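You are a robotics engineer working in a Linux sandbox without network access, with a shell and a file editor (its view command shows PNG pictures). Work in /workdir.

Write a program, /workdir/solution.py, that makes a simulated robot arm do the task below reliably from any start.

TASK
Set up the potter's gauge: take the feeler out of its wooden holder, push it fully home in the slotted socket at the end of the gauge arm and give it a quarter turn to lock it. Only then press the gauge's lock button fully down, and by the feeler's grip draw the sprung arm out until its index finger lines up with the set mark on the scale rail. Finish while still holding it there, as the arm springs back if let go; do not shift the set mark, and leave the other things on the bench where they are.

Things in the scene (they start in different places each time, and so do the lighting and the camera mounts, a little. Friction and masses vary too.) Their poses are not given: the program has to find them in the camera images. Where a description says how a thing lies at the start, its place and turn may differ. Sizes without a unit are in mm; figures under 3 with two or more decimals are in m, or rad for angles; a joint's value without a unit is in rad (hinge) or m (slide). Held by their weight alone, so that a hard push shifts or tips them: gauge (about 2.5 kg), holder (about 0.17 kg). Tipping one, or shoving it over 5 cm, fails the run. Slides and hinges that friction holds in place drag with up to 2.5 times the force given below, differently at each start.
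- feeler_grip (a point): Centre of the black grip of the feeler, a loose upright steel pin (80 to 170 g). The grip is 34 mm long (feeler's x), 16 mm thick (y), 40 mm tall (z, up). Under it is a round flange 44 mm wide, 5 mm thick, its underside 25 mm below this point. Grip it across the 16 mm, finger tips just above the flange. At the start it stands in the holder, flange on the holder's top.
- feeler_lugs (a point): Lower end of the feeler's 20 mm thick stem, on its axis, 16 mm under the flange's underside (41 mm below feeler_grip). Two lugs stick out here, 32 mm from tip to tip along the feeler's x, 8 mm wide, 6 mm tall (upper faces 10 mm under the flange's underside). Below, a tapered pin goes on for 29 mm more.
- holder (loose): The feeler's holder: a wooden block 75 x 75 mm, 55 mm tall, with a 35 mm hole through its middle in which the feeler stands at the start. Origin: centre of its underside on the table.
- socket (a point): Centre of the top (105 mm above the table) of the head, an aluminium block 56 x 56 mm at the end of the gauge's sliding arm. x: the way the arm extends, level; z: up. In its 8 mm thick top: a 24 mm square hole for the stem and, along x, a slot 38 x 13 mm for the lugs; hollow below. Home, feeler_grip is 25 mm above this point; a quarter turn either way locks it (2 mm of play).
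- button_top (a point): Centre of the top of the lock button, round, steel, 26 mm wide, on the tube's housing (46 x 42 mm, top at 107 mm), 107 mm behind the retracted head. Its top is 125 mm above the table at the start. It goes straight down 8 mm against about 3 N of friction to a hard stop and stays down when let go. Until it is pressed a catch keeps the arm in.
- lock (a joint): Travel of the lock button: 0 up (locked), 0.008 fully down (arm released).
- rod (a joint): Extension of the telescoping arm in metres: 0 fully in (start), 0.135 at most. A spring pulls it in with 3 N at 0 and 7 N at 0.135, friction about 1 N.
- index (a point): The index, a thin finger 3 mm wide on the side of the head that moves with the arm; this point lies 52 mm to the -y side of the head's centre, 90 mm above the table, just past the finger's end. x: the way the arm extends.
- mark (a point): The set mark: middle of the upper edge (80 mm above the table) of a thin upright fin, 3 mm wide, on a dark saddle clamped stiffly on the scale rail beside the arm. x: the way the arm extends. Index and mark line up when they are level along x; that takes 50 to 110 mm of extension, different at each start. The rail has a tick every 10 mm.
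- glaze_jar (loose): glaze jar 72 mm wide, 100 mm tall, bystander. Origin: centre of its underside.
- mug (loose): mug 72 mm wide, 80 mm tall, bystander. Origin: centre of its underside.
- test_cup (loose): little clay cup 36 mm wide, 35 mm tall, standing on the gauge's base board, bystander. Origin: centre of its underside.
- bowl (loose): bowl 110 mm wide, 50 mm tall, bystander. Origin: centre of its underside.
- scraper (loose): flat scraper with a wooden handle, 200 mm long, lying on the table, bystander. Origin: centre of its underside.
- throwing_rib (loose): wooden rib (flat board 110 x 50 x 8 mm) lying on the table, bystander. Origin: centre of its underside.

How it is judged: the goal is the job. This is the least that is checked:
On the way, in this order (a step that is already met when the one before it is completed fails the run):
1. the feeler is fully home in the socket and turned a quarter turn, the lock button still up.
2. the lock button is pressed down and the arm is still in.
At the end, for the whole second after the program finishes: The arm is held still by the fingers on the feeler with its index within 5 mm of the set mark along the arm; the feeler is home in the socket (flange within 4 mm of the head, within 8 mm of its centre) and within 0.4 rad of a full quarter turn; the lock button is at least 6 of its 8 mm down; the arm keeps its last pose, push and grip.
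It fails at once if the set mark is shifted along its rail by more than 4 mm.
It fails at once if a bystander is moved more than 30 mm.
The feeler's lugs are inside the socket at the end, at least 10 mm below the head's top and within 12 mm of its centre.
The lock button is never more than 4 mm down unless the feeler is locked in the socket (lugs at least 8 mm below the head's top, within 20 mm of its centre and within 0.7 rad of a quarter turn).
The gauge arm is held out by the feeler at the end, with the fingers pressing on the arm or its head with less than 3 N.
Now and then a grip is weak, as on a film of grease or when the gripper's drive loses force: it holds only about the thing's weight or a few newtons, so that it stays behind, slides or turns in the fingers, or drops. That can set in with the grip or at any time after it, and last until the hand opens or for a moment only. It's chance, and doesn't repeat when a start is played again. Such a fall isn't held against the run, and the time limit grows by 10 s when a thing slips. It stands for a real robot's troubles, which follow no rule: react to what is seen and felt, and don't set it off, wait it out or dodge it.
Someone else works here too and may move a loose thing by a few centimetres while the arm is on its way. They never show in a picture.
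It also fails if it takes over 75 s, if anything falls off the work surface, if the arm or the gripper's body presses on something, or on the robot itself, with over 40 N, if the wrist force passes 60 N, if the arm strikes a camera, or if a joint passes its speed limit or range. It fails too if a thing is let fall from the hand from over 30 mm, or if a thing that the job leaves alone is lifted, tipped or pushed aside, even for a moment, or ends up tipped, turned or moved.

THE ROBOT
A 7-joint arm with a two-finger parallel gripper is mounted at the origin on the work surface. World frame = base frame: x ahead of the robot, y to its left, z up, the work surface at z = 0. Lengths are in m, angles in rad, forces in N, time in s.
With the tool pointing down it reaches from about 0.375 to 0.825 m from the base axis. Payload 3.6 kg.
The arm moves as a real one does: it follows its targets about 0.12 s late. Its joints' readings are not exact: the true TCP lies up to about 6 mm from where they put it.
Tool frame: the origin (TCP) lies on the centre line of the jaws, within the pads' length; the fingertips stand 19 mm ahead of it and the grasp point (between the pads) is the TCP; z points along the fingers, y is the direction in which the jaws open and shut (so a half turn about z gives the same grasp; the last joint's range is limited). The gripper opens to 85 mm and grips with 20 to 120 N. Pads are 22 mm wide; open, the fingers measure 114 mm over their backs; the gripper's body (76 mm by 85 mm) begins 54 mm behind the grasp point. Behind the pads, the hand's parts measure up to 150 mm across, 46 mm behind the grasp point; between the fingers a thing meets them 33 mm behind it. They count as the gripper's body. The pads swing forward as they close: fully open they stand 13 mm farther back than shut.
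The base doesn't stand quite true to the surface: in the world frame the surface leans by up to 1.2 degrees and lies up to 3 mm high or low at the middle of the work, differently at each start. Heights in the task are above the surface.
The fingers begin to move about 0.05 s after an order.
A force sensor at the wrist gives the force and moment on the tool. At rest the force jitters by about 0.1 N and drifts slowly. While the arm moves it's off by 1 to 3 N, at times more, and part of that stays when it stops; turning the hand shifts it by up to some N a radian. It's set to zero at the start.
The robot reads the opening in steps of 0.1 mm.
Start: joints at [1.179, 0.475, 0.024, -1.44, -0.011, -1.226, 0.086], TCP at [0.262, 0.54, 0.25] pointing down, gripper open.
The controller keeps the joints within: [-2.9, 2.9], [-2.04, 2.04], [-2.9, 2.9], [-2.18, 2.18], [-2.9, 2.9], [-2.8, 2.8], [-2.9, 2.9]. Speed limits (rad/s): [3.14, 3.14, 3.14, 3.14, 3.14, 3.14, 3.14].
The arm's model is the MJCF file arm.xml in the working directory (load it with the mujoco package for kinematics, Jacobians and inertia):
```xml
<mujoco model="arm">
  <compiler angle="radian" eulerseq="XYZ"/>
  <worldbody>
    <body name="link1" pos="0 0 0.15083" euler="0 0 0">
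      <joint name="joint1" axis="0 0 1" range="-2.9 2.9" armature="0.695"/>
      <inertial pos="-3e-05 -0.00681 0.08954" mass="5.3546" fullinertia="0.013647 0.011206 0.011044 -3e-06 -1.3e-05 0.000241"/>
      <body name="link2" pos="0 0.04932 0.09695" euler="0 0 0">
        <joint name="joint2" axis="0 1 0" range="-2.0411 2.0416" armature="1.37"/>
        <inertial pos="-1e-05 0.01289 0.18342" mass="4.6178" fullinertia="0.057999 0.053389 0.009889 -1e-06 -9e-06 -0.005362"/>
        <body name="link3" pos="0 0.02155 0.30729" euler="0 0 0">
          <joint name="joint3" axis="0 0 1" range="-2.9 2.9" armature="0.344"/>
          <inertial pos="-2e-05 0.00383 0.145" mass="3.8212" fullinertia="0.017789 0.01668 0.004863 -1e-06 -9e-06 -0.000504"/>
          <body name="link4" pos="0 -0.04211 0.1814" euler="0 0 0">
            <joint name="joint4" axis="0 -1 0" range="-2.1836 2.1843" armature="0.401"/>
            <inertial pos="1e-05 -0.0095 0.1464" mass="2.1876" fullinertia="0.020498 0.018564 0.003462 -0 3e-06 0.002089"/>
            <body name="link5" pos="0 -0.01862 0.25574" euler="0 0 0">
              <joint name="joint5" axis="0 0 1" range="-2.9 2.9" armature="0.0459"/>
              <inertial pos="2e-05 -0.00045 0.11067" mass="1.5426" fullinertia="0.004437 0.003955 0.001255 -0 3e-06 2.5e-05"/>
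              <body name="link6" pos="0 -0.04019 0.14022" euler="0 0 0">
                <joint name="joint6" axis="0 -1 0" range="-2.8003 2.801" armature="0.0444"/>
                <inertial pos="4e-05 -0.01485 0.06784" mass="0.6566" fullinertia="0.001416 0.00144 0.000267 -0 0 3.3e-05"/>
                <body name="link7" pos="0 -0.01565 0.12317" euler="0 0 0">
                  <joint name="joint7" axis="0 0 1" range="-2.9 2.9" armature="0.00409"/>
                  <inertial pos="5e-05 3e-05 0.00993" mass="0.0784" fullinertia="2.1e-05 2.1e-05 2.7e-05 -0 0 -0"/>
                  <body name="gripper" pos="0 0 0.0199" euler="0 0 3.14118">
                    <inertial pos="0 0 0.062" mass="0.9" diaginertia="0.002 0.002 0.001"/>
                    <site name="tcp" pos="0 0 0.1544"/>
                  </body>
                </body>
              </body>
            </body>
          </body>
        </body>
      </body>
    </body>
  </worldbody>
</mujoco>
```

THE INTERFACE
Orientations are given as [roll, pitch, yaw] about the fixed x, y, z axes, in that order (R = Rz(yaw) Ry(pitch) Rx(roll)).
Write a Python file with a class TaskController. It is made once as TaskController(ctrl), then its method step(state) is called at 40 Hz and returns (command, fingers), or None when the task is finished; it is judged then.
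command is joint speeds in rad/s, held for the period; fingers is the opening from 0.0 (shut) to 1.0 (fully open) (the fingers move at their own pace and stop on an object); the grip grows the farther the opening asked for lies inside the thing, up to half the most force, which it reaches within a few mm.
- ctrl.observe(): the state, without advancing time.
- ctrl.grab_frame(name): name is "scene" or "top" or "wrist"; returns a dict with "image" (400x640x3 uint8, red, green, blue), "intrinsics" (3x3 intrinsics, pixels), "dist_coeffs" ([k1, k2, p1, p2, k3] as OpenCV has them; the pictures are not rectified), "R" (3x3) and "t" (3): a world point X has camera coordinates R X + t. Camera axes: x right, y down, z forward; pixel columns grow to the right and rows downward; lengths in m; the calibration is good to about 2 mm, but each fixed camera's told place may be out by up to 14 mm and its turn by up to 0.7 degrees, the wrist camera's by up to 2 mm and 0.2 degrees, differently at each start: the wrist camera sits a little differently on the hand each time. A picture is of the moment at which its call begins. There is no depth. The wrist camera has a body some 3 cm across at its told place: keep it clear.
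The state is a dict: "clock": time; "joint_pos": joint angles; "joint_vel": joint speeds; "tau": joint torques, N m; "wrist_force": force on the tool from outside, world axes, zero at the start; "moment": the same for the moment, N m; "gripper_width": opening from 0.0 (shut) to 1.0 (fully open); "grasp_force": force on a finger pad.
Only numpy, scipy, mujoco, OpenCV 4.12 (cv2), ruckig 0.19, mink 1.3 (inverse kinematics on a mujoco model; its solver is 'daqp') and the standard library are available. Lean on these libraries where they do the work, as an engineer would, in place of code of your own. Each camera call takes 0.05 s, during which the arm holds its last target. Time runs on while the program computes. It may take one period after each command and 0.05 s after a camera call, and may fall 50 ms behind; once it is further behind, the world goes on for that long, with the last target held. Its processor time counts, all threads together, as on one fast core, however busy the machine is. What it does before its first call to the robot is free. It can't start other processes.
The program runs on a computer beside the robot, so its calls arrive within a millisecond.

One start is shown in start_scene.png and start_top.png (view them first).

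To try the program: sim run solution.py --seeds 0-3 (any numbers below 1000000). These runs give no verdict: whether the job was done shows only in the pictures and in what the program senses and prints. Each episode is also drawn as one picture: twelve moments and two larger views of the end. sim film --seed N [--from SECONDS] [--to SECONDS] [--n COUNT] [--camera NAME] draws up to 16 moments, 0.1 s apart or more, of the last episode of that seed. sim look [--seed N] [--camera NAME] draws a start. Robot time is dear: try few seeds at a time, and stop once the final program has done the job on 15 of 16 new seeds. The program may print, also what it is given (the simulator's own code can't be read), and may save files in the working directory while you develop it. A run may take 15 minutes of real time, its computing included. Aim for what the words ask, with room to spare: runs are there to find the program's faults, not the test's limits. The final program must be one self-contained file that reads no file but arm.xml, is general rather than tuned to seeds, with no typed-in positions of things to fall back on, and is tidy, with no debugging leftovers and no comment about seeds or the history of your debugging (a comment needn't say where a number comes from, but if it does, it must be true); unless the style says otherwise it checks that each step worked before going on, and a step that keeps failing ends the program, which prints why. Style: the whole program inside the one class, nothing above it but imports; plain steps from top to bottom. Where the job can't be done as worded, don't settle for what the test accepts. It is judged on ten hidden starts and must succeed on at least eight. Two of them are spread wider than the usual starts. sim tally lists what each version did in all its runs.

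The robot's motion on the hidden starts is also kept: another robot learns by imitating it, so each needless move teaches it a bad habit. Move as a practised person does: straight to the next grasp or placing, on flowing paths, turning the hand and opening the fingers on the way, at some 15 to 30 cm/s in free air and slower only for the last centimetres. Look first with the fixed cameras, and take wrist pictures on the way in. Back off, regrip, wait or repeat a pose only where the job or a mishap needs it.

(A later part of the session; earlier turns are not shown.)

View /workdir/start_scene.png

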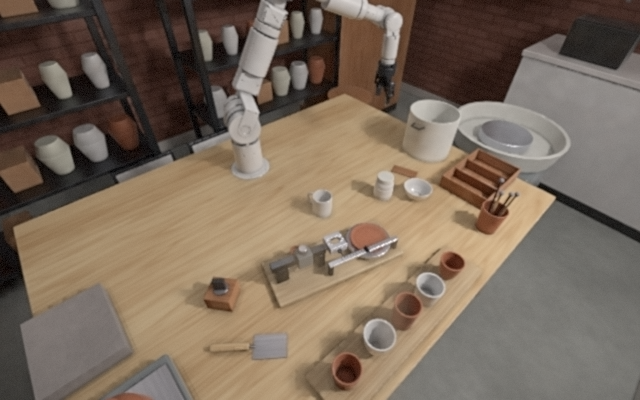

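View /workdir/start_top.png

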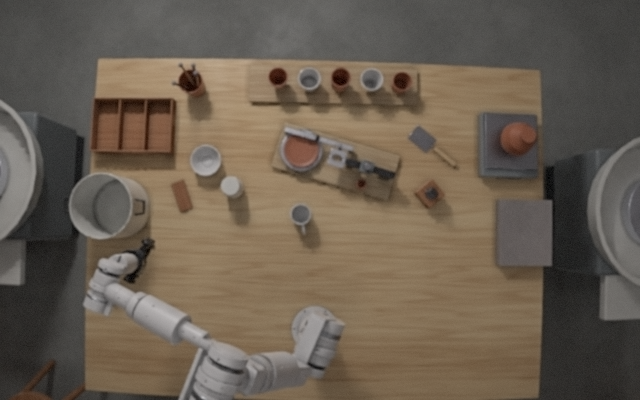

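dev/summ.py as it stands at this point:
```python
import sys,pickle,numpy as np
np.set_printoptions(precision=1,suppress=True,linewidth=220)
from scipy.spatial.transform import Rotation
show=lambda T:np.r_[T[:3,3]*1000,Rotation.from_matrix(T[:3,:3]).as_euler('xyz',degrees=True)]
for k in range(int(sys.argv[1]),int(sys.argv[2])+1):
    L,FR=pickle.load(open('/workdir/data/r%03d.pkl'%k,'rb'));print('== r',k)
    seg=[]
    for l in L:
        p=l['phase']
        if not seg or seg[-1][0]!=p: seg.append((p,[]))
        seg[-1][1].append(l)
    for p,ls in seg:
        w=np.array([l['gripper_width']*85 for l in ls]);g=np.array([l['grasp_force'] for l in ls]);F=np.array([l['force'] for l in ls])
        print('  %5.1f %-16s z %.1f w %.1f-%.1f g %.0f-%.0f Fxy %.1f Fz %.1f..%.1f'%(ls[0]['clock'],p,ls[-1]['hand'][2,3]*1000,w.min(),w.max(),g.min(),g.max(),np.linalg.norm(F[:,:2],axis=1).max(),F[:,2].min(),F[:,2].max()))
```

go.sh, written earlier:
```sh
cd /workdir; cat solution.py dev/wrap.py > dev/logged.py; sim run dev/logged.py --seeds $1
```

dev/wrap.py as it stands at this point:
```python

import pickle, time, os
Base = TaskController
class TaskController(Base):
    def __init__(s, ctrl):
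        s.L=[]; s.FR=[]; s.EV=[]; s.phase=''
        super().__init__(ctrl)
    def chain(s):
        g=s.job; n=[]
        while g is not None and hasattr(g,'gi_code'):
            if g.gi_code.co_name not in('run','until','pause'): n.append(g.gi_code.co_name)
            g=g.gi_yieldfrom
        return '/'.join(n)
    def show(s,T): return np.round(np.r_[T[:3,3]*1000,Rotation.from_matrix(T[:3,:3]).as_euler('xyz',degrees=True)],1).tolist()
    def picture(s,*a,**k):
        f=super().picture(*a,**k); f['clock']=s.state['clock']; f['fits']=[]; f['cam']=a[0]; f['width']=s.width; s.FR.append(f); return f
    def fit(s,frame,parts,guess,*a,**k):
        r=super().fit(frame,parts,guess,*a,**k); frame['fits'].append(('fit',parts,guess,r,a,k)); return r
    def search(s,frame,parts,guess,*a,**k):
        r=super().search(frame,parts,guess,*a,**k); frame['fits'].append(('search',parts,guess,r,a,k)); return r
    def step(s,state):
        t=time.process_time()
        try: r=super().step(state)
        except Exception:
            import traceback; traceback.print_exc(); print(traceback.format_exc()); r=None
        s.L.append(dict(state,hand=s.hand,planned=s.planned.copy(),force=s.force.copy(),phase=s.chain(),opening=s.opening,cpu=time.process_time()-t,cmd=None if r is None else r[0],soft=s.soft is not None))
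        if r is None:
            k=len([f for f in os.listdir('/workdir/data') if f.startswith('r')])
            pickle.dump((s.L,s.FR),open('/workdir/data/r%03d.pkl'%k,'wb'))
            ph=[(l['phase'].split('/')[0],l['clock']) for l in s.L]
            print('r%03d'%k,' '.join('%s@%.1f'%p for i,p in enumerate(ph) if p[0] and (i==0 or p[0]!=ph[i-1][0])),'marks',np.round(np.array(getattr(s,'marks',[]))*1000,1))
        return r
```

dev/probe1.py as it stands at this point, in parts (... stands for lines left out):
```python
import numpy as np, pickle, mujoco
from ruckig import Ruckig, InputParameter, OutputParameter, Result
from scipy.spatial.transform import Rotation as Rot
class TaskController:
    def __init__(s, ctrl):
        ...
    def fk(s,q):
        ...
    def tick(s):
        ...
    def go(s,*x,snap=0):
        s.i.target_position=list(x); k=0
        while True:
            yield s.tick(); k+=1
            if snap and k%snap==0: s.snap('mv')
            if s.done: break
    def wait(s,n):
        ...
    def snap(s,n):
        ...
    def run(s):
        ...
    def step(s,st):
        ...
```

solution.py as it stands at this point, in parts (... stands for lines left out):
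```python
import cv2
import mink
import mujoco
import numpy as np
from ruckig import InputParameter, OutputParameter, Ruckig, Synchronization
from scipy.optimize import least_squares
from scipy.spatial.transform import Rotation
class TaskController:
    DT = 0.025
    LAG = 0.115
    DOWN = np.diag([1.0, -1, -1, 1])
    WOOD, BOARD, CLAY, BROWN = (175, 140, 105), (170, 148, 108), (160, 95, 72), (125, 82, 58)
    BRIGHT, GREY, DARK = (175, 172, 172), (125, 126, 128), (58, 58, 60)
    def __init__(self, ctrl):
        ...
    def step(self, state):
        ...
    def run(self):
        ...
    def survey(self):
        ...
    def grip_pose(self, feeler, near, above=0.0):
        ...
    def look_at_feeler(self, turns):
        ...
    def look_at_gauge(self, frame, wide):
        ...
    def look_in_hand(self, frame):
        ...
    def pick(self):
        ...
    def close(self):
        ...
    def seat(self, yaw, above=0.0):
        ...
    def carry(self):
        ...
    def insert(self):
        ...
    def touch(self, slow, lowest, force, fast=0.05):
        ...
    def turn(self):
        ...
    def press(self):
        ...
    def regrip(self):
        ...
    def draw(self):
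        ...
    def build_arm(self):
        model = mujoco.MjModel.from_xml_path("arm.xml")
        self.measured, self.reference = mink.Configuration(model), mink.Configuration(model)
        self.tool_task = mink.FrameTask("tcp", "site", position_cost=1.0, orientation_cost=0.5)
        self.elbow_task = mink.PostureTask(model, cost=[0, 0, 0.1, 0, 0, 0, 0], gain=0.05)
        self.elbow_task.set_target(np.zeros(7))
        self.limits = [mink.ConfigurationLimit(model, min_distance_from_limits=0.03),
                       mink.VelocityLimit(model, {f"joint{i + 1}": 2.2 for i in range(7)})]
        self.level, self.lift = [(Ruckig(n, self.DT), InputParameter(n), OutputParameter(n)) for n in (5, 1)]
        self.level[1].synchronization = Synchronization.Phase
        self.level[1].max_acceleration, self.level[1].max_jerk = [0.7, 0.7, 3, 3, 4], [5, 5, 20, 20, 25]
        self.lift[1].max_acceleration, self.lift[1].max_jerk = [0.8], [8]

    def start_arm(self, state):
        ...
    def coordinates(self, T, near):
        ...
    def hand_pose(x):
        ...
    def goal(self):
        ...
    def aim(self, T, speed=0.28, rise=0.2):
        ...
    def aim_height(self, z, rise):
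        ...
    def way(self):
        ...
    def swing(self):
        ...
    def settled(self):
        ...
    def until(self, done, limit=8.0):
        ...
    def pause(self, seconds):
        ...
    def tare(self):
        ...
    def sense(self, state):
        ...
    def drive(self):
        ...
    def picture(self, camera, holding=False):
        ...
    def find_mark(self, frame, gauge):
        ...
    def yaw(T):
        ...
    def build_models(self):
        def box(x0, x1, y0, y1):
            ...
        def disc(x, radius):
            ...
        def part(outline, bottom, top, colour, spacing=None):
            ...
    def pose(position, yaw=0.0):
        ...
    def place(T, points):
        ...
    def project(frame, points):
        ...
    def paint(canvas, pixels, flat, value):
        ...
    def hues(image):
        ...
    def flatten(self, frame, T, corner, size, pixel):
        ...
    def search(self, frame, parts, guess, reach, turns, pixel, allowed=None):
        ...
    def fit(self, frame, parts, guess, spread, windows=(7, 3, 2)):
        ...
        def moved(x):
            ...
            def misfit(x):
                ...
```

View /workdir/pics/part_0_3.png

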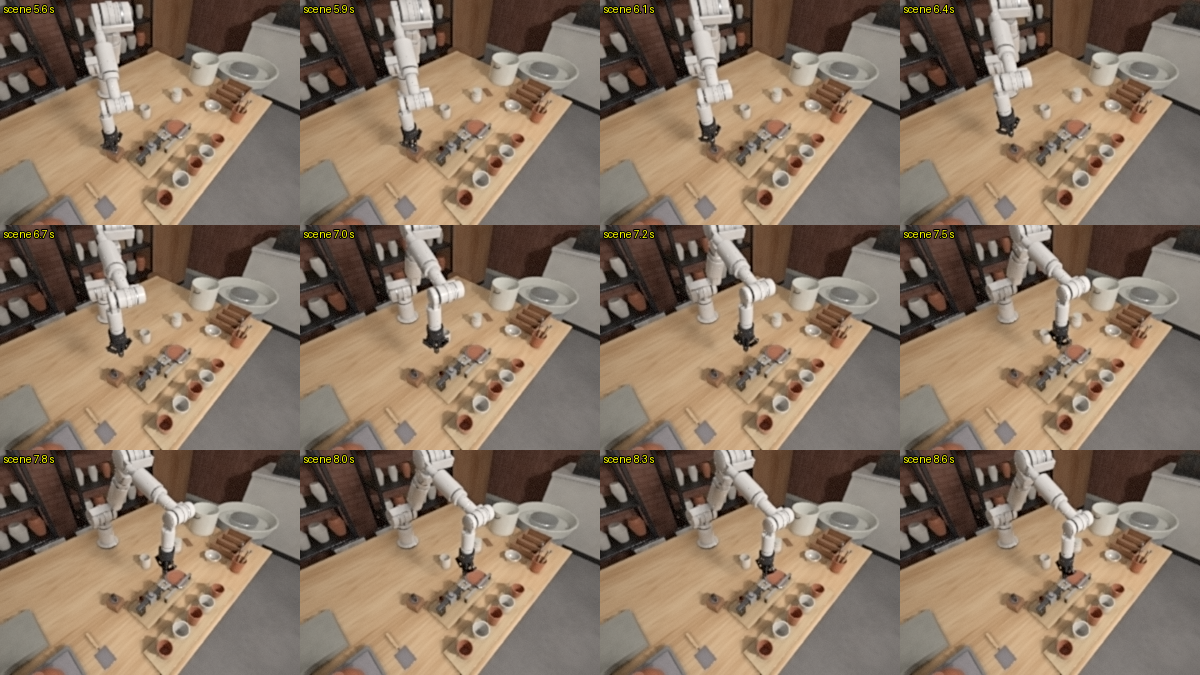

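```bash
cd /workdir; cat > solution.py <<'E'
import cv2
import mink
import mujoco
import numpy as np
from ruckig import InputParameter, OutputParameter, Ruckig, Synchronization
from scipy.optimize import least_squares
from scipy.spatial.transform import Rotation


class TaskController:
    """Sets up the potter's gauge. The job is a generator that yields once per control period.

    Poses are 4 x 4 matrices. The gauge's frame is that of the socket with the arm in; the feeler's lies in its grip.
    """

    DT = 0.025
    LAG = 0.115  # how late the arm follows its targets
    TRIES = 5
    DOWN = np.diag([1.0, -1, -1, 1])  # turns an upright frame into a hand that points down
    HOME = 0.025  # centre of the seated feeler's grip above the socket
    GRIP_ABOVE = 0.004  # TCP above the grip's centre, which keeps the finger tips just off the flange
    LOCKED = -np.pi / 2  # the quarter turn that leaves the wrist camera over the scale rail
    PLAY = 0.0045  # the stem's travel in the slot before the head follows
    FIRM, FEEBLE = 47.0, 25.0  # pad forces; a sound grip gives about 60 N
    WOOD, BOARD, CLAY, BROWN = (175, 140, 105), (170, 148, 108), (160, 95, 72), (125, 82, 58)
    BRIGHT, GREY, DARK = (175, 172, 172), (125, 126, 128), (58, 58, 60)

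    def __init__(self, ctrl):
        cv2.setNumThreads(1)
        self.ctrl = ctrl
        self.build_shapes()
        self.build_arm()
        self.start_arm(ctrl.observe())
        self.job = self.run()

    def step(self, state):
        self.sense(state)
        try:
            next(self.job)
        except StopIteration:
            return None
        except RuntimeError as why:
            print("Stopped:", why)
            return None
        return self.drive(), self.opening / 0.085

    # ------------------------------------------------------------------ the job

    def run(self):
        self.survey()
        yield from self.approach()
        yield from self.insist("lock the feeler in the socket", self.lock_feeler)
        yield from self.insist("press the lock button", self.press_button)
        yield from self.insist("draw the arm out to the mark", self.draw_arm)

    def insist(self, what, action):
        """Repeats a step until it works. A step returns None when it has, or else what went wrong."""
        for _ in range(self.TRIES):
            trouble = yield from action()
            if trouble is None:
                return
            print(f"{self.state['clock']:.1f} s: {trouble}")
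        yield from self.until(self.settled)
        raise RuntimeError(f"could not {what}: {trouble}")

    def survey(self):
        """Finds the gauge and the feeler roughly with the top camera."""
        frame = self.picture("top")
        _, rough = self.search(frame, self.gauge_shape, self.pose([0.58, 0, 0.105]), (0.25, 0.4), range(0, 360, 8), 0.007)
        gauge_score, self.gauge = self.search(frame, self.gauge_shape, rough, 0.015, np.arange(-6, 7, 1.5), 0.003)
        shape = self.holder + self.feeler_shape
        _, rough = self.search(frame, shape, self.pose([0.5, 0, 0.08]), (0.3, 0.6), range(0, 180, 45), 0.004)
        feeler_score, self.feeler = self.search(frame, shape, rough, 0.012, range(-90, 90, 15), 0.002)
        if min(gauge_score, feeler_score) < 0.45:
            raise RuntimeError("the top camera does not show both the gauge and the feeler in its holder")
        self.marks, self.height_error = [], 0.0

    def approach(self):
        """Flies towards the feeler, curving round the robot's base, and takes a first wrist picture on the way."""
        here, there = self.hand[:2, 3], self.feeler[:2, 3]
        hover = self.grip_pose(0.10, near=(self.yaw(self.hand) + np.arctan2(there[1], there[0])) / 2)
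        middle = (here + there) / 2
        self.opening = 0.055
        if np.linalg.norm(middle) < 0.47:
            via = hover.copy()
            via[:3, 3] = [*(middle * 0.5 / np.linalg.norm(middle)), 0.23]
            self.aim(via, rise=0.03)
            yield from self.until(lambda: self.way() < 0.15)
        self.aim(hover, rise=0.05)
        yield from self.until(lambda: self.way() < 0.02 or self.in_view(self.feeler))
        self.see_feeler(self.picture("wrist"), self.holder, self.feeler, 0.07)

    def lock_feeler(self):
        trouble = yield from self.grasp()
        if not trouble and not self.feeler_is_home():
            trouble = (yield from self.lift()) or (yield from self.carry()) or (yield from self.insert())
        if not trouble:
            yield from self.turn()
        yield from self.let_go(towards_button=not trouble)
        if self.near_socket(self.hand, 0.05) and self.see_socket():
            turned = (self.yaw(np.linalg.inv(self.gauge) @ self.feeler) % np.pi) - np.pi / 2
            if self.feeler_is_home() and abs(turned) < 0.2:
                return None
        return trouble or "the feeler is not locked in the socket"

    def grasp(self):
        """Comes down over the standing feeler, looks once more, and closes the fingers on its grip."""
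        self.opening = 0.055
        for reach in (0.05, 0.12, 0.05):
            self.aim(self.grip_pose(0.06 if reach < 0.1 else 0.12), rise=0.1)
            yield from self.until(lambda: self.way() < 0.008 and self.swing() < 0.25 and self.drop() < 0.015)
            before = self.feeler
            if self.near_socket(before, 0.02):
                seen = self.see_socket()
            else:
                seen = self.see_feeler(self.picture("wrist"), self.holder, before, reach)
            turned = np.sin(self.yaw(self.feeler) - self.yaw(before))
            if seen and np.linalg.norm((self.feeler - before)[:2, 3]) < 0.012 and abs(turned) < 0.3:
                break
        if not seen:
            raise RuntimeError("the feeler is not to be seen")
        return (yield from self.close_on(self.grip_pose(0.0)))

    def close_on(self, grip):
        self.tare()
        self.aim(grip, rise=0.09)
        yield from self.until(lambda: self.force[2] > 8 or (self.way() < 0.001 and self.hand[2, 3] < grip[2, 3] + 0.006))
        if self.force[2] > 8:
            self.aim_height(self.hand[2, 3] + 0.02, 0.2)
            return "the fingers met something on the way down"
        self.opening = 0.0
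        yield from self.until(lambda: self.state["grasp_force"] > self.FIRM or self.width < 0.01, 1.0)
        yield from self.pause(0.05)
        self.grasped_at = self.goal
        return None if self.holding(self.FIRM) else "the grip is not firm"

    def lift(self):
        """Draws the feeler straight up until it is clear, or sets it back if the grip weakens."""
        start = self.grasped_at[2, 3]
        self.aim_height(0.23, 0.2)
        yield from self.until(lambda: self.planned[2] > max(0.175, start + 0.06) or not self.holding(self.FIRM))
        if self.holding(self.FIRM):
            return None
        self.aim_height(self.hand[2, 3], 0.2)
        yield from self.until(self.settled)
        if self.holding():
            self.tare()
            yield from self.touch(start + 0.03, start - 0.002, 4)
            self.aim_height(self.hand[2, 3], 0.05)
        return "the grip weakened while lifting the feeler"

    def carry(self):
        """Brings the feeler over the socket, lugs along the slot, and takes two wrist pictures on the way in."""
        self.entry = min((0, np.pi), key=lambda turn: self.turn_cost(self.over_socket(turn, 0)))
        self.aim(self.over_socket(self.entry, 0.095))
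        self.slipped = False
        for way, height, reach in ((0.02, 0.06, 0.06), (0.001, 0.05, 0.012)):
            while self.way() > way or self.swing() > 20 * way or self.drop() > 0.012:
                self.slipped |= not self.holding(self.FIRM)
                if not self.holding():
                    return "the feeler dropped on the way to the socket"
                yield
            seen = self.see_gauge(self.picture("wrist", holding=True), reach)
            self.aim(self.over_socket(self.entry, height), rise=0.06)
        if not seen:
            raise RuntimeError("the socket is not to be seen")
        return None

    def insert(self):
        """Pushes the feeler home, giving way sideways to its tapered pin."""
        self.tare()
        self.aim(self.over_socket(self.entry, 0.0))
        self.give_along(np.diag([1.0, 1, 0]))
        home = self.target[2]
        touched = yield from self.touch(home + (0.07 if self.slipped else 0.007), home - 0.01, 5)
        self.aim_height(self.hand[2, 3], 0.05)
        if not self.holding():
            return "the feeler dropped at the socket"
        if self.hand[2, 3] > home + 0.035:
            self.give_along(None)
            self.aim_height(home + 0.095, 0.1)
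            raise RuntimeError("the pin does not enter the socket")
        return None if touched and self.hand[2, 3] < home + 0.011 else "the feeler did not go home"

    def turn(self):
        self.give_along(np.eye(3))
        locked = self.over_socket(self.LOCKED, 0.0)
        locked[:3, 3] = self.target[:3]
        self.aim(locked)
        yield from self.until(lambda: self.swing() < 1e-3 and abs(self.state["joint_vel"][6]) < 0.1)

    def let_go(self, towards_button):
        """Opens the fingers and rises to where the wrist camera sees the feeler."""
        self.give_along(None)
        self.target[:3] = self.hand[:3, 3]
        self.opening = 0.045
        yield from self.until(lambda: self.width > 0.022, 1.5)
        clear = self.hand[2, 3] + 0.036
        self.aim_height(clear + 0.02, 0.2)
        yield from self.until(lambda: self.planned[2] > clear)
        if towards_button:
            self.aim(self.over_button(0.045))
        yield from self.until(lambda: self.hand[2, 3] > clear + 0.01 or self.settled())

    def press_button(self):
        """Pushes the button with the shut finger tips, harder than its friction can resist."""
        self.opening = 0.0
        self.aim(self.over_button(0.045))
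        yield from self.until(lambda: self.way() < 0.025)
        self.aim(self.over_button(0.006), rise=0.1)
        top = self.over_button(0.0)[2, 3]
        yield from self.until(lambda: self.planned[2] < top + 0.03 and self.width < 0.004)
        self.tare()
        self.give_along(np.diag([1.0, 1, 0]))
        stopped = yield from self.touch(top + 0.006, top - 0.016, 12, fast=0.1)
        error = self.hand[2, 3] - (top - 0.008)
        self.aim_height(top + 0.045, 0.2)
        yield from self.until(lambda: self.planned[2] > top + 0.022)
        self.give_along(None)
        if stopped and -0.006 < error < 0.009:
            self.height_error = error
            return None
        yield from self.until(self.settled)
        self.see_gauge(self.picture("wrist"), 0.04)
        return "the button's stop was not felt where it should be"

    def draw_arm(self):
        """Takes the feeler again and draws the arm out. If that fails, eases the arm back in and lets go."""
        self.opening = 0.045
        self.aim(self.over_socket(self.LOCKED, 0.055))
        yield from self.until(lambda: self.way() < 0.012)
        self.see_socket(reach=0.012)
        if not self.marks:
            raise RuntimeError("the set mark is not to be seen")
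        grip = self.over_socket(self.LOCKED, self.height_error)
        grip[:2, 3] = self.feeler[:2, 3]
        trouble = (yield from self.close_on(grip)) or (yield from self.pull())
        if trouble:
            self.aim(grip @ self.pose([0, 0, min(0, grip[2, 3] - self.target[2])]), speed=0.08)
            yield from self.until(self.settled)
            yield from self.let_go(towards_button=False)
        if trouble == "the arm is still locked":
            yield from self.insist("press the lock button", self.press_button)
        return trouble

    def pull(self):
        """Draws the arm out, reads the index against the mark just short of it, and checks again at rest."""
        along, mark = self.gauge[:3, 0], np.median(self.marks)
        self.give_along(np.eye(3) - np.outer(along, along))
        ahead = self.PLAY
        for short in (0.012, 0, 0, 0, 0):
            self.aim(self.pose(along * (mark + ahead - self.along_arm(self.goal))) @ self.goal, speed=0.1)
            end = self.state["clock"] + 4
            while not (self.way() < short or self.settled(0.004) or self.state["clock"] > end):
                if not self.holding(self.FEEBLE):
                    return "the grip weakened while drawing the arm"
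                if self.force @ along < -16:
                    return "the arm is still locked"
                yield
            frame = self.picture("wrist", holding=True)
            extension = self.read_extension(frame, self.along_arm(frame["hand"]) - ahead)
            if not short and abs(extension - mark) < 0.002:
                return None
            ahead = self.along_arm(frame["hand"]) - extension
        return "the index does not come to the mark"

    # ------------------------------------------------------------------ places and checks

    def grip_pose(self, above, near=None):
        near = self.target[5] if near is None else near
        options = [self.pose(self.feeler[:3, 3] + [0, 0, self.GRIP_ABOVE + above], self.yaw(self.feeler) + turn) @ self.DOWN
                   for turn in (0, np.pi)]
        return min(options, key=lambda hand: self.turn_cost(hand, near))

    def over_socket(self, turn, above):
        return self.gauge @ self.pose([0, 0, self.HOME + self.GRIP_ABOVE + above], turn) @ self.DOWN

    def over_button(self, above):
        return self.gauge @ self.pose([-0.107, 0, 0.020 + 0.019 + above], self.LOCKED) @ self.DOWN

    def turn_cost(self, hand, near=None):
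        """How far the hand has to turn, with a penalty for the ends of the last joint's range."""
        x, y, _, _, _, yaw = self.coordinates(hand)
        return abs(yaw - (self.target[5] if near is None else near)) + 10 * (abs(yaw - np.arctan2(y, x)) > 2.6)

    def along_arm(self, T):
        return (T[:3, 3] - self.gauge[:3, 3]) @ self.gauge[:3, 0]

    def near_socket(self, T, distance):
        return np.linalg.norm((T - self.gauge)[:2, 3]) < distance

    def feeler_is_home(self):
        return self.near_socket(self.feeler, 0.01) and abs((self.feeler - self.gauge)[2, 3] - self.HOME) < 0.009

    def holding(self, force=0.0):
        return 0.012 < self.width < (0.018 if force else 0.03) and self.state["grasp_force"] >= force

    def in_view(self, T):
        ahead, aside, _ = (np.linalg.inv(self.hand) @ T)[:3, 3]
        return 0 < ahead < 0.09 and abs(aside) < 0.14

    # ------------------------------------------------------------------ seeing

    def see_feeler(self, frame, stand, guess, reach):
        score, rough = self.search(frame, stand + self.feeler_shape, guess, reach, range(-90, 90, 15), 0.002)
        match, found = self.fit(frame, self.feeler_shape, rough, [0.01, 0.01, 0.005, 0.003, 0.003, 0.2], (5, 3, 2))
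        seen = score > 0.45 and match > 0.55
        if seen:
            self.feeler = self.pose(found[:3, 3], self.yaw(found))
        return seen

    def see_gauge(self, frame, reach):
        turns = range(-9, 10, 3) if reach > 0.02 else [0]
        _, rough = self.search(frame, self.gauge_shape, self.gauge, reach, turns, 0.003)
        match, found = self.fit(frame, self.gauge_shape, rough, [0.01, 0.01, 0.005, 0.005, 0.005, 0.05])
        if match > 0.55:
            self.gauge = found
        return match > 0.55

    def see_socket(self, reach=0.02):
        """Finds the gauge, the set mark and the feeler standing in the socket in one wrist picture."""
        frame = self.picture("wrist")
        if self.see_gauge(frame, reach) and np.cos(self.yaw(self.hand) - self.yaw(self.gauge) - self.LOCKED) > 0.8:
            self.marks.append(self.read_mark(frame))
        return self.see_feeler(frame, self.head_top, self.gauge @ self.pose([0, 0, self.HOME]), 0.012)

    def read_mark(self, frame):
        """The middle of the 12 mm wide saddle, the darkest stretch of the rail."""
        x, colours = self.strip(frame, self.gauge, 0.04, 0.125, -0.058, -0.033)
        return x[np.argmin(np.convolve(colours.mean(axis=1) - colours.mean(), np.hanning(31) ** 0.3, "same"))]

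    def read_extension(self, frame, guess):
        """The arm's extension, from the two sides of the head and of the block that carries the index."""
        _, gauge = self.fit(frame, self.fixed_parts, self.gauge, [0.003, 0.003, 0.003, 0.003, 0.003, 0.02])
        options = guess + np.arange(-0.012, 0.012, 0.00025)
        score = np.zeros(len(options))
        for y, z, half in ((-0.027, 0.0, 0.028), (-0.039, -0.011, 0.006)):
            x, colours = self.strip(frame, gauge, guess - 0.045, guess + 0.045, y, z)
            edges = np.linalg.norm(np.gradient(colours, axis=0), axis=1)
            score += np.sqrt(np.interp(options - half, x, edges) * np.interp(options + half, x, edges))
        return options[np.argmax(score)]

    def strip(self, frame, gauge, start, end, y, z):
        """Colours along the gauge's x, averaged over a band 6 mm wide."""
        x = np.arange(start, end, 0.0005)
        band = self.flatten(frame, gauge @ self.pose([0, 0, z]), (start, y), (len(x), 12), 0.0005)
        return x, cv2.GaussianBlur(band.mean(axis=0), (1, 5), 1)

    def picture(self, camera, holding=False):
        """A frame, with the hand's pose at that moment and a mask of what the hand hides."""
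        hand = self.locate_hand(self.ctrl.observe())
        frame = dict(self.ctrl.grab_frame(camera), hand=hand)
        frame["hidden"] = np.zeros(frame["image"].shape[:2], np.uint8)
        if camera == "wrist":
            gap, tip = self.width / 2, 0.021 - 0.013 * (self.width / 0.085) ** 2
            finger = [(0.013, gap - 0.001, tip), (0.013, gap + 0.011, tip), (0.013, gap - 0.001, -0.03), (0.02, gap + 0.035, -0.035)]
            body = [(0.012, y, z) for y in (-0.15, 0.15) for z in (-0.03, -0.075)]
            solids = [np.r_[half, np.multiply(half, [-1, 1, 1])] for half in (finger, np.multiply(finger, [1, -1, 1]), body)]
            if holding:
                solids += [self.place(self.DOWN, part["corners"]) * 1.1 for part in self.feeler_shape + self.stem]
            for corners in solids:
                self.paint(frame["hidden"], self.project(frame, self.place(hand, corners)), False, 255)
        return frame

    def search(self, frame, shape, guess, reach, turns, pixel):
        """Slides a drawing of the shape, at each turn in degrees, over the plane of the guess. Returns score and pose."""
        eye = self.place(np.linalg.inv(guess), -frame["R"].T @ frame["t"])
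        turns, drawings = np.radians(turns), []
        for turn in turns:
            corners = [self.place(self.pose([0, 0, 0], turn), part["corners"]) for part in shape]
            drawings.append([eye[:2] + (c[:, :2] - eye[:2]) * eye[2] / (eye[2] - c[:, 2:]) for c in corners])
        border, every = 0.012, np.vstack(sum(drawings, []))
        corner = every.min(0) - border - reach
        view = self.hues(self.flatten(frame, guess, corner, (every.max(0) + border + reach - corner) / pixel + 3, pixel))
        best = -1.0, guess
        for turn, outlines in zip(turns, drawings):
            low = np.vstack(outlines).min(0) - border
            width, height = ((np.vstack(outlines).max(0) + border - low) / pixel).astype(int)
            drawing = np.full((height, width, 3), self.WOOD, np.uint8)
            for part, outline in zip(shape, outlines):
                self.paint(drawing, (outline - low) / pixel, part["flat"], part["colour"])
            scores = cv2.matchTemplate(view, self.hues(cv2.GaussianBlur(drawing, (0, 0), 0.9)), cv2.TM_CCOEFF_NORMED)
            _, score, _, cell = cv2.minMaxLoc(scores)
            if score > best[0]:
                best = score, guess @ self.pose([*(corner + np.array(cell) * pixel - low), 0], turn)
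        return best

    def fit(self, frame, shape, guess, spread, windows=(7, 3, 2)):
        """Fits the shape's visible top edges to the picture's, searching ever narrower windows of pixels.

        spread is the guess's uncertainty in its own axes. Returns the share of edge points that fit, and the pose.
        """
        mix = np.array([[1, 1, 1], [4, 0, -4], [3, -3, 0]]) / 3
        image = cv2.GaussianBlur(cv2.transform(frame["image"].astype(np.float32), mix), (0, 0), 0.7)
        cover = np.zeros(image.shape[:2], np.uint8)
        for i, part in enumerate(shape):
            self.paint(cover, self.project(frame, self.place(guess, part["corners"])), part["flat"], i)
        cover = cv2.dilate(np.maximum(cover, frame["hidden"]), np.ones((3, 3)))
        points, along = (np.vstack([part[key] for part in shape]) for key in ("points", "along"))
        owner = np.concatenate([np.full(len(part["points"]), i) for i, part in enumerate(shape)])
        u, v = np.round(self.project(frame, self.place(guess, points))).astype(int).T
        seen = (u > 8) & (u < cover.shape[1] - 8) & (v > 8) & (v < cover.shape[0] - 8)
        seen[seen] = cover[v[seen], u[seen]] <= owner[seen]
        if seen.mean() < 0.25:
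            return 0.0, guess
        points, along = points[seen], along[seen]

        def moved(x):
            change = x * np.array(spread)
            return guess @ self.pose(change[:3], Rotation.from_rotvec(change[3:]))

        def misfit(x):
            return np.sum((self.project(frame, self.place(moved(x), points)) - edge) * normal, axis=1)

        x = np.zeros(6)
        for window in windows:
            at = self.project(frame, self.place(moved(x), points))
            tangent = self.project(frame, self.place(moved(x), points + along)) - at
            normal = tangent[:, ::-1] * [1, -1] / np.linalg.norm(tangent, axis=1, keepdims=True)
            steps = np.arange(-window - 0.5, window + 0.51, 0.25)
            lines = (at[:, None] + steps[:, None] * normal[:, None]).astype(np.float32)
            profile = cv2.remap(image, lines, None, cv2.INTER_CUBIC)
            contrast, steps = np.linalg.norm(profile[:, 4:] - profile[:, :-4], axis=2), steps[2:-2]
            peak = np.argmax(contrast * (1 - 0.4 * (steps / window) ** 2), axis=1)
            weight = np.clip(contrast[np.arange(len(peak)), peak] / 12, 0, 1) * (np.abs(steps[peak]) < window)
            edge = at + steps[peak, None] * normal
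            x = least_squares(lambda x: np.r_[weight * misfit(x), 0.3 * x], x, loss="cauchy", f_scale=window / 4,
                              xtol=1e-3, ftol=1e-3, max_nfev=8).x
        return np.mean((np.abs(misfit(x)) < 1) * weight), moved(x)

    def flatten(self, frame, T, corner, size, pixel):
        """Resamples the picture on a grid in the x-y plane of T. What is hidden looks like the table."""
        grid = np.c_[T[:3, 0] * pixel, T[:3, 1] * pixel, self.place(T, [*corner, 0])]
        rays = frame["R"] @ grid + np.outer(frame["t"], [0, 0, 1])
        maps = cv2.initUndistortRectifyMap(frame["intrinsics"], frame["dist_coeffs"], np.linalg.inv(rays), np.eye(3),
                                           tuple(int(n) for n in size), cv2.CV_32FC1)
        image = frame["image"].copy()
        image[frame["hidden"] > 0] = self.WOOD
        return cv2.remap(image, *maps, cv2.INTER_LINEAR, borderValue=self.WOOD)

    @staticmethod
    def hues(image):
        """Log brightness and two colour ratios, which the strength of the light hardly changes."""
        r, g, b = cv2.split(image.astype(np.float32))
        total = r + g + b + 30
        return cv2.merge([0.7 * np.log(total), 6 * (r - b) / total, 6 * (r - g) / total])

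    @staticmethod
    def project(frame, points):
        pixels, _ = cv2.projectPoints(points @ frame["R"].T + frame["t"], np.zeros(3), np.zeros(3),
                                      frame["intrinsics"], frame["dist_coeffs"])
        return pixels[:, 0]

    @staticmethod
    def paint(canvas, pixels, flat, value):
        polygon = np.round(pixels * 16).astype(np.int32)
        cv2.fillPoly(canvas, [polygon[:len(polygon) // 2] if flat else cv2.convexHull(polygon)], value, shift=4)

    def build_shapes(self):
        """The things as lists of upright prisms, in mm, each in front of those before it when seen from above."""
        def box(x0, x1, y0, y1):
            return [(x0, y0), (x1, y0), (x1, y1), (x0, y1)]

        def disc(x, radius):
            angles = np.linspace(0, 2 * np.pi, 24, endpoint=False)
            return np.c_[x + radius * np.cos(angles), radius * np.sin(angles)]

        def at_height(xy, z):
            return np.c_[xy, np.full(len(xy), z)] / 1000

        def prism(outline, bottom, top, colour, spacing=None):
            """With a spacing, the top outline carries points for edge fitting."""
            outline = np.array(outline, float)
            points, along = [np.zeros((0, 2))], [np.zeros((0, 2))]
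            for a, b in zip(outline, np.roll(outline, -1, 0)) if spacing else ():
                length = np.linalg.norm(b - a)
                count = max(1, round(length / spacing))
                points.append(a + np.outer((np.arange(count) + 0.5) / count, b - a))
                along.append(np.tile((b - a) / length, (count, 1)))
            return dict(corners=np.r_[at_height(outline, top), at_height(outline, bottom)], flat=bottom == top,
                        colour=colour, points=at_height(np.vstack(points), top), along=at_height(np.vstack(along), 0))

        half_slot = [(19, 6.5), (12, 6.5), (12, 12), (-12, 12), (-12, 6.5), (-19, 6.5)]
        self.fixed_parts = [prism(box(-220, 220, -85, 85), -105, -87, self.BOARD, 16),  # base board
                            prism(disc(135, 75), -75, -67, self.GREY),  # wheel
                            prism(disc(135, 64), -67, -58, self.CLAY),  # clay on the wheel
                            prism(box(-45, 205, -60, -45), -41, -35, self.BRIGHT, 8),  # scale rail
                            prism(box(-212, -36, -11.5, 11.5), -30, -8, self.DARK, 8),  # tube
                            prism(box(-130, -84, -21, 21), -35, 2, self.GREY, 6)]  # button's housing
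        self.gauge_shape = self.fixed_parts + [
            prism(box(-28, 28, -28, 28), -20, 0, self.BRIGHT, 4),  # head
            prism(half_slot + [(-x, -y) for x, y in half_slot], 0, 0, self.BOARD, 4),  # the board seen through the slot
            prism(disc(-107, 13), 2, 20, self.BRIGHT, 4)]  # button
        # The feeler's outlines lie 0.4 mm inside its true size, where the camera sees its edges.
        self.feeler_shape = [prism(disc(0, 21.6), -25, -20, self.GREY, 3),
                             prism(box(-16.6, 16.6, -7.6, 7.6), -20, 20, self.DARK, 2.5)]
        self.stem = [prism(disc(0, 10), -70, -25, self.GREY)]
        self.holder = [prism(disc(0, 41), -60, -25, self.BROWN)]
        self.head_top = [prism(disc(0, 31), -45, -25, self.BRIGHT)]

    # ------------------------------------------------------------------ moving

    def build_arm(self):
        model = mujoco.MjModel.from_xml_path("arm.xml")
        self.measured, self.reference = mink.Configuration(model), mink.Configuration(model)
        self.hand_task = mink.FrameTask("tcp", "site", position_cost=1.0, orientation_cost=0.5)
        self.elbow_task = mink.PostureTask(model, cost=[0, 0, 0.1, 0, 0, 0, 0], gain=0.05)
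        self.elbow_task.set_target(np.zeros(7))
        self.limits = [mink.ConfigurationLimit(model, min_distance_from_limits=0.03),
                       mink.VelocityLimit(model, {f"joint{i + 1}": 2.2 for i in range(7)})]
        # Height is planned apart from the other coordinates, so that rises and descents blend into the moves.
        self.planners = [(Ruckig(len(axes), self.DT), InputParameter(len(axes)), OutputParameter(len(axes)), axes)
                         for axes in ([0, 1, 3, 4, 5], [2])]
        self.level, self.height = (planner[1] for planner in self.planners)
        self.level.synchronization = Synchronization.Phase
        self.level.max_acceleration, self.level.max_jerk = [0.5, 0.5, 3, 3, 4], [4, 4, 20, 20, 25]
        self.height.max_acceleration, self.height.max_jerk = [0.8], [10]

    def start_arm(self, state):
        self.reference.update(state["joint_pos"])
        self.trail = [(state["clock"], self.reference.q)]
        self.first_hand = self.locate_hand(state)
        self.bias_sums, self.forces, self.force_zero = np.eye(3, 4), [], np.zeros(3)
        self.soft, self.opening = None, 0.085
        self.sense(state)
        self.planned = self.coordinates(self.hand)
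        self.aim(self.hand)

    def locate_hand(self, state):
        self.measured.update(state["joint_pos"])
        return self.measured.get_transform_frame_to_world("tcp", "site").as_matrix()

    def sense(self, state):
        """Reads the state. The force sensor's offset turns with the hand; it is fitted in free air and taken off."""
        self.state, self.hand, self.width = state, self.locate_hand(state), state["gripper_width"] * 0.085
        turned = (self.hand - self.first_hand)[:3, :3]
        if self.soft is None:
            self.bias_sums += turned.T @ np.c_[turned, state["wrist_force"]]
        bias = turned @ np.linalg.solve(self.bias_sums[:, :3], self.bias_sums[:, 3])
        self.forces = self.forces[-5:] + [state["wrist_force"] - bias]
        self.force = np.mean(self.forces[-2:], axis=0) - self.force_zero

    def tare(self):
        self.force_zero = np.mean(self.forces, axis=0)
        self.force = self.forces[-1] - self.force_zero

    def drive(self):
        """Joint speeds for the next period: the planned motion, plus feedback that takes up the joints' backlash."""
        if self.soft is not None:
            push = self.soft @ (self.force - np.clip(self.force, [-3.5, -3.5, -4], [3.5, 3.5, 15]))
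            if push @ (self.planned[:3] - self.hand[:3, 3]) < 0.001 * np.linalg.norm(push):
                give = np.clip(0.001 * push, -0.015, 0.015) * self.DT
                self.target[:3] += give
                self.planned[:3] += give
        for planner, now, then, axes in self.planners:
            now.current_position, now.target_position = self.planned[axes], self.target[axes]
            planner.update(now, then)
            then.pass_to_input(now)
            self.planned[axes] = then.new_position
        self.hand_task.set_target(mink.SE3.from_matrix(self.hand_pose(self.planned)))
        speeds = mink.solve_ik(self.reference, [self.hand_task, self.elbow_task], self.DT, "daqp", 1e-6, limits=self.limits)
        clock = self.state["clock"]
        self.trail = self.trail[-20:] + [(clock + 1e-4, self.reference.q)]
        self.reference.integrate_inplace(speeds, self.DT)
        self.trail.append((clock + self.DT, self.reference.q))
        times, angles = zip(*self.trail)
        expected = np.array([np.interp(clock - self.LAG, times, joint) for joint in np.transpose(angles)])
        return speeds + 3.5 * np.clip(expected - self.state["joint_pos"], -0.005, 0.005)

    def give_along(self, axes):
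        """Makes the hand give way to contact forces in the directions this matrix keeps; None is for free air."""
        self.soft = axes

    def aim(self, hand, speed=0.28, rise=0.2):
        self.target = self.coordinates(hand)
        way = np.abs(self.target[:2] - self.planned[:2]) + 1e-6
        self.level.max_velocity = [*(speed * np.maximum(way / np.linalg.norm(way), 0.4)), 1, 1, 1.6]
        self.height.max_velocity = [rise]

    def aim_height(self, z, rise):
        self.target[2] = z
        self.height.max_velocity = [rise]

    def touch(self, slow_below, lowest, force, fast=0.04):
        """Goes down, slowly for the last stretch, until the force is felt. Returns whether it was."""
        end = self.state["clock"] + 8
        while self.force[2] < force:
            if self.hand[2, 3] < lowest + 0.001 or self.state["clock"] > end:
                return False
            speed = np.clip(0.016 + 4 * (self.planned[2] - slow_below), 0.016, fast)
            self.aim_height(lowest, speed * min(1, 1.3 - self.force[2] / force))
            yield
        return True

    def until(self, done, limit=8.0):
        end = self.state["clock"] + limit
        while not done() and self.state["clock"] < end:
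            yield

    def pause(self, seconds):
        yield from self.until(lambda: False, seconds)

    def way(self):
        return np.linalg.norm(self.target[:2] - self.planned[:2])

    def drop(self):
        return abs(self.target[2] - self.planned[2])

    def swing(self):
        return np.abs(self.target[3:] - self.planned[3:]).max()

    def settled(self, joint_speed=0.03):
        arrived = self.way() < 1e-4 and self.drop() < 1e-3 and self.swing() < 1e-3
        return arrived and np.abs(self.state["joint_vel"][:4]).max() < joint_speed

    # ------------------------------------------------------------------ geometry

    @property
    def goal(self):
        return self.hand_pose(self.target)

    def coordinates(self, hand):
        """Position, roll, pitch and yaw of a hand pose; the yaw is unwrapped about the direction from the base."""
        roll, pitch, yaw = Rotation.from_matrix((hand @ self.DOWN)[:3, :3]).as_euler("xyz")
        outward = np.arctan2(hand[1, 3], hand[0, 3])
        return np.r_[hand[:3, 3], roll, pitch, outward + (yaw - outward + np.pi) % (2 * np.pi) - np.pi]

    def hand_pose(self, coordinates):
        return self.pose(coordinates[:3], Rotation.from_euler("xyz", coordinates[3:])) @ self.DOWN

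    @staticmethod
    def pose(position, turn=0.0):
        """A pose from a position and either a yaw or a Rotation."""
        T = np.eye(4)
        T[:3, :3] = (turn if isinstance(turn, Rotation) else Rotation.from_euler("z", turn)).as_matrix()
        T[:3, 3] = position
        return T

    @staticmethod
    def place(T, points):
        return np.asarray(points) @ T[:3, :3].T + T[:3, 3]

    @staticmethod
    def yaw(T):
        return np.arctan2(T[1, 0], T[0, 0])
E
python - <<'E'
s=open('/workdir/dev/wrap.py').read()
s=s.replace("not in('run','until','pause')","not in('run','until','pause','insist','lock_feeler')")
s=s.replace("""            k=len([f for f in os.listdir('/workdir/data') if f.startswith('r')])
            pickle.dump((s.L,s.FR),open('/workdir/data/r%03d.pkl'%k,'wb'))""","""            k=0
            while True:
                try: fh=open('/workdir/data/r%03d.pkl'%k,'xb'); break
                except FileExistsError: k+=1
            pickle.dump((s.L,s.FR),fh); fh.close()""")
s=s.replace("    def step(","    def read_extension(s,f,g):\n        r=super().read_extension(f,g); s.EV.append((round(g*1000,1),round(r*1000,1))); return r\n    def step(").replace("*1000,1))\n        return r","*1000,1),'ext',np.array(s.EV).tolist(),'herr %.1f'%(s.height_error*1000))\n        return r")
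open('/workdir/dev/wrap.py','w').write(s)
E
sh dev/go.sh 1-6 | grep -v -e printed -e drawn; python dev/summ.py 9 14
```

```text
seed 1: ran (20.02 s, 0.17 s of it while the program computed)
  peaks (forces smoothed over 0.04 s; joint_speed as a share of its limit): {'wrist_N': 19.6, 'joint_speed': 0.57}
    r010 approach@0.0 grasp@3.4 lift@5.5 carry@6.2 insert@8.4 turn@10.4 let_go@12.1 press_button@12.8 draw_arm@15.4 marks [70.5 70.5] ext [[43.6, 45.1], [71.4, 71.4]] herr 2.2
seed 2: ran (21.0 s, 0.17 s of it while the program computed)
  peaks (forces smoothed over 0.04 s; joint_speed as a share of its limit): {'wrist_N': 19.8, 'joint_speed': 0.53}
    17.1 s: the grip weakened while drawing the arm
    r011 approach@0.0 grasp@1.4 lift@3.3 carry@4.0 insert@6.2 turn@8.3 let_go@9.9 press_button@10.6 draw_arm@13.2 marks [86.5 86.  86.5] ext [[64.4, 62.9], [87.1, 87.4]] herr 2.6
seed 3: stopped at 6.17 s: the force at the wrist passed 60 N (6.17 s, 0.17 s of it while the program computed)
  peaks (forces smoothed over 0.04 s; joint_speed as a share of its limit): {'wrist_N': 62.08, 'joint_speed': 0.37}
seed 4: ran (18.21 s, 0.18 s of it while the program computed)
  peaks (forces smoothed over 0.04 s; joint_speed as a share of its limit): {'wrist_N': 19.34, 'joint_speed': 0.53}
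    r009 approach@0.0 grasp@1.3 lift@3.2 carry@3.8 insert@6.4 turn@8.6 let_go@10.3 press_button@10.9 draw_arm@13.3 marks [87.  86.5] ext [[65.1, 66.6], [88.1, 87.6]] herr 4.4
seed 5: ran (20.78 s, 0.18 s of it while the program computed)
  peaks (forces smoothed over 0.04 s; joint_speed as a share of its limit): {'wrist_N': 21.02, 'joint_speed': 0.52}
    16.9 s: the grip weakened while drawing the arm
    r012 approach@0.0 grasp@1.1 lift@3.0 carry@3.6 insert@5.9 turn@8.2 let_go@9.8 press_button@10.5 draw_arm@13.0 marks [53.5 53.5 53.5] ext [[27.3, 25.8], [54.1, 55.6], [55.7, 54.7]] herr 3.6
seed 6: ran (19.75 s, 0.17 s of it while the program computed)
  peaks (forces smoothed over 0.04 s; joint_speed as a share of its limit): {'wrist_N': 21.38, 'joint_speed': 0.52}
    r013 approach@0.0 grasp@3.5 lift@5.2 carry@5.8 insert@7.6 turn@9.8 let_go@11.4 press_button@12.0 draw_arm@14.8 marks [108.5 108.5] ext [[85.5, 85.0], [108.9, 109.4]] herr 1.4
6 run
== r 9
    0.0 approach         z 207.7 w 55.0-85.0 g 0-0 Fxy 2.0 Fz -1.3..1.3
    1.3 grasp            z 164.2 w 55.0-55.0 g 0-0 Fxy 3.8 Fz -2.4..1.0
    1.9 grasp/close_on   z 81.2 w 15.3-55.0 g 0-60 Fxy 2.4 Fz -0.1..4.6
    3.2 lift             z 149.9 w 15.3-15.3 g 59-60 Fxy 2.1 Fz -3.8..5.9
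    3.8 carry            z 208.2 w 15.3-15.3 g 59-59 Fxy 2.9 Fz -3.0..0.9
    6.4 insert/touch     z 129.7 w 15.3-15.9 g 11-59 Fxy 1.4 Fz -0.3..3.2
    8.6 turn             z 129.6 w 15.3-16.0 g 12-72 Fxy 4.1 Fz 4.6..21.5
   10.3 let_go           z 173.5 w 15.3-45.0 g 0-66 Fxy 5.9 Fz 0.0..2.4
   10.9 press_button     z 181.0 w 0.0-45.0 g 0-0 Fxy 2.3 Fz 0.7..2.9
   11.8 press_button/touch z 136.8 w -0.0--0.0 g 0-5 Fxy 5.5 Fz -0.4..10.1
   13.0 press_button     z 138.0 w 0.0-0.0 g 0-9 Fxy 7.9 Fz -1.1..18.6
   13.3 draw_arm         z 188.5 w 0.0-45.0 g 0-0 Fxy 4.1 Fz -1.3..1.5
   14.1 draw_arm/close_on z 133.9 w 15.3-45.0 g 0-60 Fxy 2.4 Fz -1.7..2.1
   15.2 draw_arm/pull    z 133.1 w 15.3-15.3 g 59-62 Fxy 8.7 Fz 2.5..17.4
   16.9                  z 133.2 w 15.3-15.3 g 61-61 Fxy 6.9 Fz 16.3..16.3
== r 10
    0.0 approach         z 183.9 w 55.0-85.0 g 0-0 Fxy 2.2 Fz -2.2..2.6
    3.4 grasp            z 142.3 w 55.0-55.0 g 0-0 Fxy 3.0 Fz -2.3..0.2
    4.3 grasp/close_on   z 81.6 w 15.3-55.0 g 0-60 Fxy 2.2 Fz -0.5..5.3
    5.5 lift             z 150.1 w 15.3-15.3 g 59-60 Fxy 1.9 Fz -3.6..5.8
    6.2 carry            z 199.6 w 15.3-15.3 g 59-59 Fxy 2.7 Fz -3.1..0.3
    8.4 insert/touch     z 130.1 w 15.3-15.3 g 59-60 Fxy 1.4 Fz -1.0..2.9
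   10.4 turn             z 130.6 w 15.3-15.3 g 59-62 Fxy 2.4 Fz -0.7..21.6
   12.1 let_go           z 175.4 w 15.3-45.0 g 0-59 Fxy 0.9 Fz -0.9..3.3
   12.8 press_button     z 177.3 w 0.0-45.0 g 0-0 Fxy 2.1 Fz 0.7..2.9
   13.6 press_button/touch z 132.2 w -0.0--0.0 g 0-7 Fxy 5.1 Fz -1.6..11.9
   15.1 press_button     z 133.3 w 0.0-0.0 g 0-8 Fxy 5.6 Fz -2.0..15.7
   15.4 draw_arm         z 184.1 w 0.0-45.0 g 0-0 Fxy 3.5 Fz -2.8..0.1
   16.1 draw_arm/close_on z 129.1 w 15.3-45.0 g 0-60 Fxy 1.9 Fz -0.0..4.1
   17.3 draw_arm/pull    z 129.3 w 15.3-15.3 g 60-62 Fxy 7.0 Fz 4.1..16.4
   18.7                  z 129.3 w 15.3-15.3 g 61-61 Fxy 6.0 Fz 6.2..6.2
== r 11
    0.0 approach         z 201.5 w 55.0-85.0 g 0-0 Fxy 1.9 Fz -0.9..1.9
    1.4 grasp            z 155.2 w 55.0-55.0 g 0-0 Fxy 3.1 Fz -2.3..1.2
    2.0 grasp/close_on   z 84.4 w 15.3-55.0 g 0-60 Fxy 2.1 Fz -1.1..6.4
    3.3 lift             z 148.2 w 15.3-15.3 g 58-60 Fxy 2.5 Fz -3.2..7.0
    4.0 carry            z 207.7 w 15.3-15.3 g 58-59 Fxy 3.0 Fz -4.0..0.9
    6.2 insert/touch     z 132.5 w 15.2-15.9 g 10-64 Fxy 2.3 Fz -0.9..2.4
    8.3 turn             z 132.7 w 15.2-15.2 g 64-66 Fxy 9.7 Fz 1.7..17.4
    9.9 let_go           z 176.6 w 15.2-45.0 g 0-64 Fxy 7.3 Fz -1.0..2.7
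   10.6 press_button     z 179.2 w 0.0-45.0 g 0-0 Fxy 2.5 Fz 0.4..2.3
   11.4 press_button/touch z 132.9 w 0.0-0.0 g 0-5 Fxy 3.3 Fz -1.1..8.8
   12.9 press_button     z 135.7 w 0.0-0.0 g 0-10 Fxy 4.6 Fz -1.9..19.7
   13.2 draw_arm         z 188.3 w 0.0-45.0 g 0-0 Fxy 2.9 Fz -2.3..0.6
   14.0 draw_arm/close_on z 131.5 w 15.3-45.0 g 0-60 Fxy 2.5 Fz -0.9..3.3
   15.1 draw_arm/pull    z 131.5 w 15.3-15.5 g 43-60 Fxy 1.6 Fz 3.5..4.5
   15.3 draw_arm         z 132.3 w 15.2-15.9 g 6-64 Fxy 7.1 Fz -0.9..14.6
   16.4 draw_arm/let_go  z 176.4 w 15.2-45.0 g 0-64 Fxy 1.8 Fz -1.8..11.3
   17.1 draw_arm/close_on z 131.6 w 15.3-45.0 g 0-60 Fxy 1.4 Fz -1.5..2.4
   18.2 draw_arm/pull    z 133.1 w 15.3-15.3 g 59-60 Fxy 8.7 Fz -3.4..4.3
   19.6                  z 133.1 w 15.3-15.3 g 59-59 Fxy 8.5 Fz 0.5..0.5
== r 12
    0.0 approach         z 213.0 w 55.0-85.0 g 0-0 Fxy 1.8 Fz -1.6..1.6
    1.1 grasp            z 164.5 w 55.0-55.0 g 0-0 Fxy 3.2 Fz -1.1..1.2
    1.8 grasp/close_on   z 84.8 w 15.3-55.0 g 0-60 Fxy 1.8 Fz -0.7..5.8
    3.0 lift             z 147.8 w 15.3-15.3 g 59-60 Fxy 2.7 Fz -1.9..6.5
    3.6 carry            z 207.9 w 15.3-15.3 g 59-59 Fxy 3.3 Fz -2.5..0.4
    5.9 insert/touch     z 128.5 w 15.3-15.3 g 59-60 Fxy 1.9 Fz -1.6..3.2
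    8.2 turn             z 128.7 w 15.3-15.3 g 59-61 Fxy 13.1 Fz -0.3..16.6
    9.8 let_go           z 172.8 w 15.3-45.0 g 0-59 Fxy 6.4 Fz -1.7..0.5
   10.5 press_button     z 177.1 w 0.0-45.0 g 0-0 Fxy 2.3 Fz -0.6..1.4
   11.4 press_button/touch z 131.3 w 0.0-0.0 g 0-5 Fxy 2.3 Fz -0.6..7.8
   12.7 press_button     z 134.0 w 0.0-0.0 g 0-10 Fxy 5.1 Fz -2.0..21.0
   13.0 draw_arm         z 185.2 w 0.0-45.0 g 0-0 Fxy 2.1 Fz -1.7..1.4
   13.8 draw_arm/close_on z 130.8 w 15.3-45.0 g 0-60 Fxy 1.5 Fz -0.4..3.2
   14.9 draw_arm/pull    z 130.7 w 15.3-15.6 g 31-60 Fxy 1.3 Fz 4.5..5.5
   15.1 draw_arm         z 131.0 w 15.2-15.9 g 6-64 Fxy 7.9 Fz -2.7..2.9
   16.2 draw_arm/let_go  z 178.0 w 15.2-45.0 g 0-62 Fxy 1.8 Fz -2.3..1.4
   16.9 draw_arm/close_on z 130.6 w 15.3-45.0 g 0-60 Fxy 2.5 Fz -2.1..1.5
   18.0 draw_arm/pull    z 131.6 w 15.3-15.3 g 59-60 Fxy 6.6 Fz -3.8..3.8
   19.4                  z 131.6 w 15.3-15.3 g 60-60 Fxy 6.3 Fz 2.7..2.7
== r 13
    0.0 approach         z 184.0 w 55.0-85.0 g 0-0 Fxy 3.0 Fz -2.1..2.6
    3.5 grasp            z 174.9 w 55.0-55.0 g 0-0 Fxy 1.9 Fz -1.2..1.1
    3.8 grasp/close_on   z 86.5 w 15.2-55.0 g 0-59 Fxy 1.4 Fz -1.4..3.3
    5.2 lift             z 149.3 w 15.2-15.3 g 58-59 Fxy 2.6 Fz -3.2..5.0
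    5.8 carry            z 212.6 w 15.2-15.2 g 58-59 Fxy 2.0 Fz -2.7..1.0
    7.6 insert/touch     z 133.6 w 15.2-15.2 g 59-59 Fxy 1.0 Fz -0.7..2.8
    9.8 turn             z 133.4 w 15.2-15.3 g 59-62 Fxy 3.5 Fz 4.4..22.9
   11.4 let_go           z 177.4 w 15.2-45.0 g 0-59 Fxy 1.7 Fz 0.0..2.5
   12.0 press_button     z 180.3 w 0.0-45.0 g 0-0 Fxy 1.7 Fz 0.8..2.2
   12.9 press_button/touch z 134.6 w 0.0-0.0 g 0-6 Fxy 4.8 Fz -1.8..11.1
   14.4 press_button     z 135.6 w 0.0-0.0 g 0-10 Fxy 5.7 Fz -2.6..19.0
   14.8 draw_arm         z 187.7 w 0.0-45.0 g 0-0 Fxy 3.1 Fz -2.6..0.8
   15.6 draw_arm/close_on z 132.5 w 15.3-45.0 g 0-60 Fxy 1.1 Fz -0.5..3.7
   16.7 draw_arm/pull    z 132.8 w 15.3-15.3 g 59-61 Fxy 10.1 Fz 0.1..13.8
   18.4                  z 132.8 w 15.3-15.3 g 59-59 Fxy 8.3 Fz -0.5..-0.5
Traceback (most recent call last):
  File "/workdir/dev/summ.py", line 6, in <module>
    L,FR=pickle.load(open('/workdir/data/r%03d.pkl'%k,'rb'));print('== r',k)
                     ~~~~^^^^^^^^^^^^^^^^^^^^^^^^^^^^^^^^^^
FileNotFoundError: [Errno 2] No such file or directory: '/workdir/data/r014.pkl'
```

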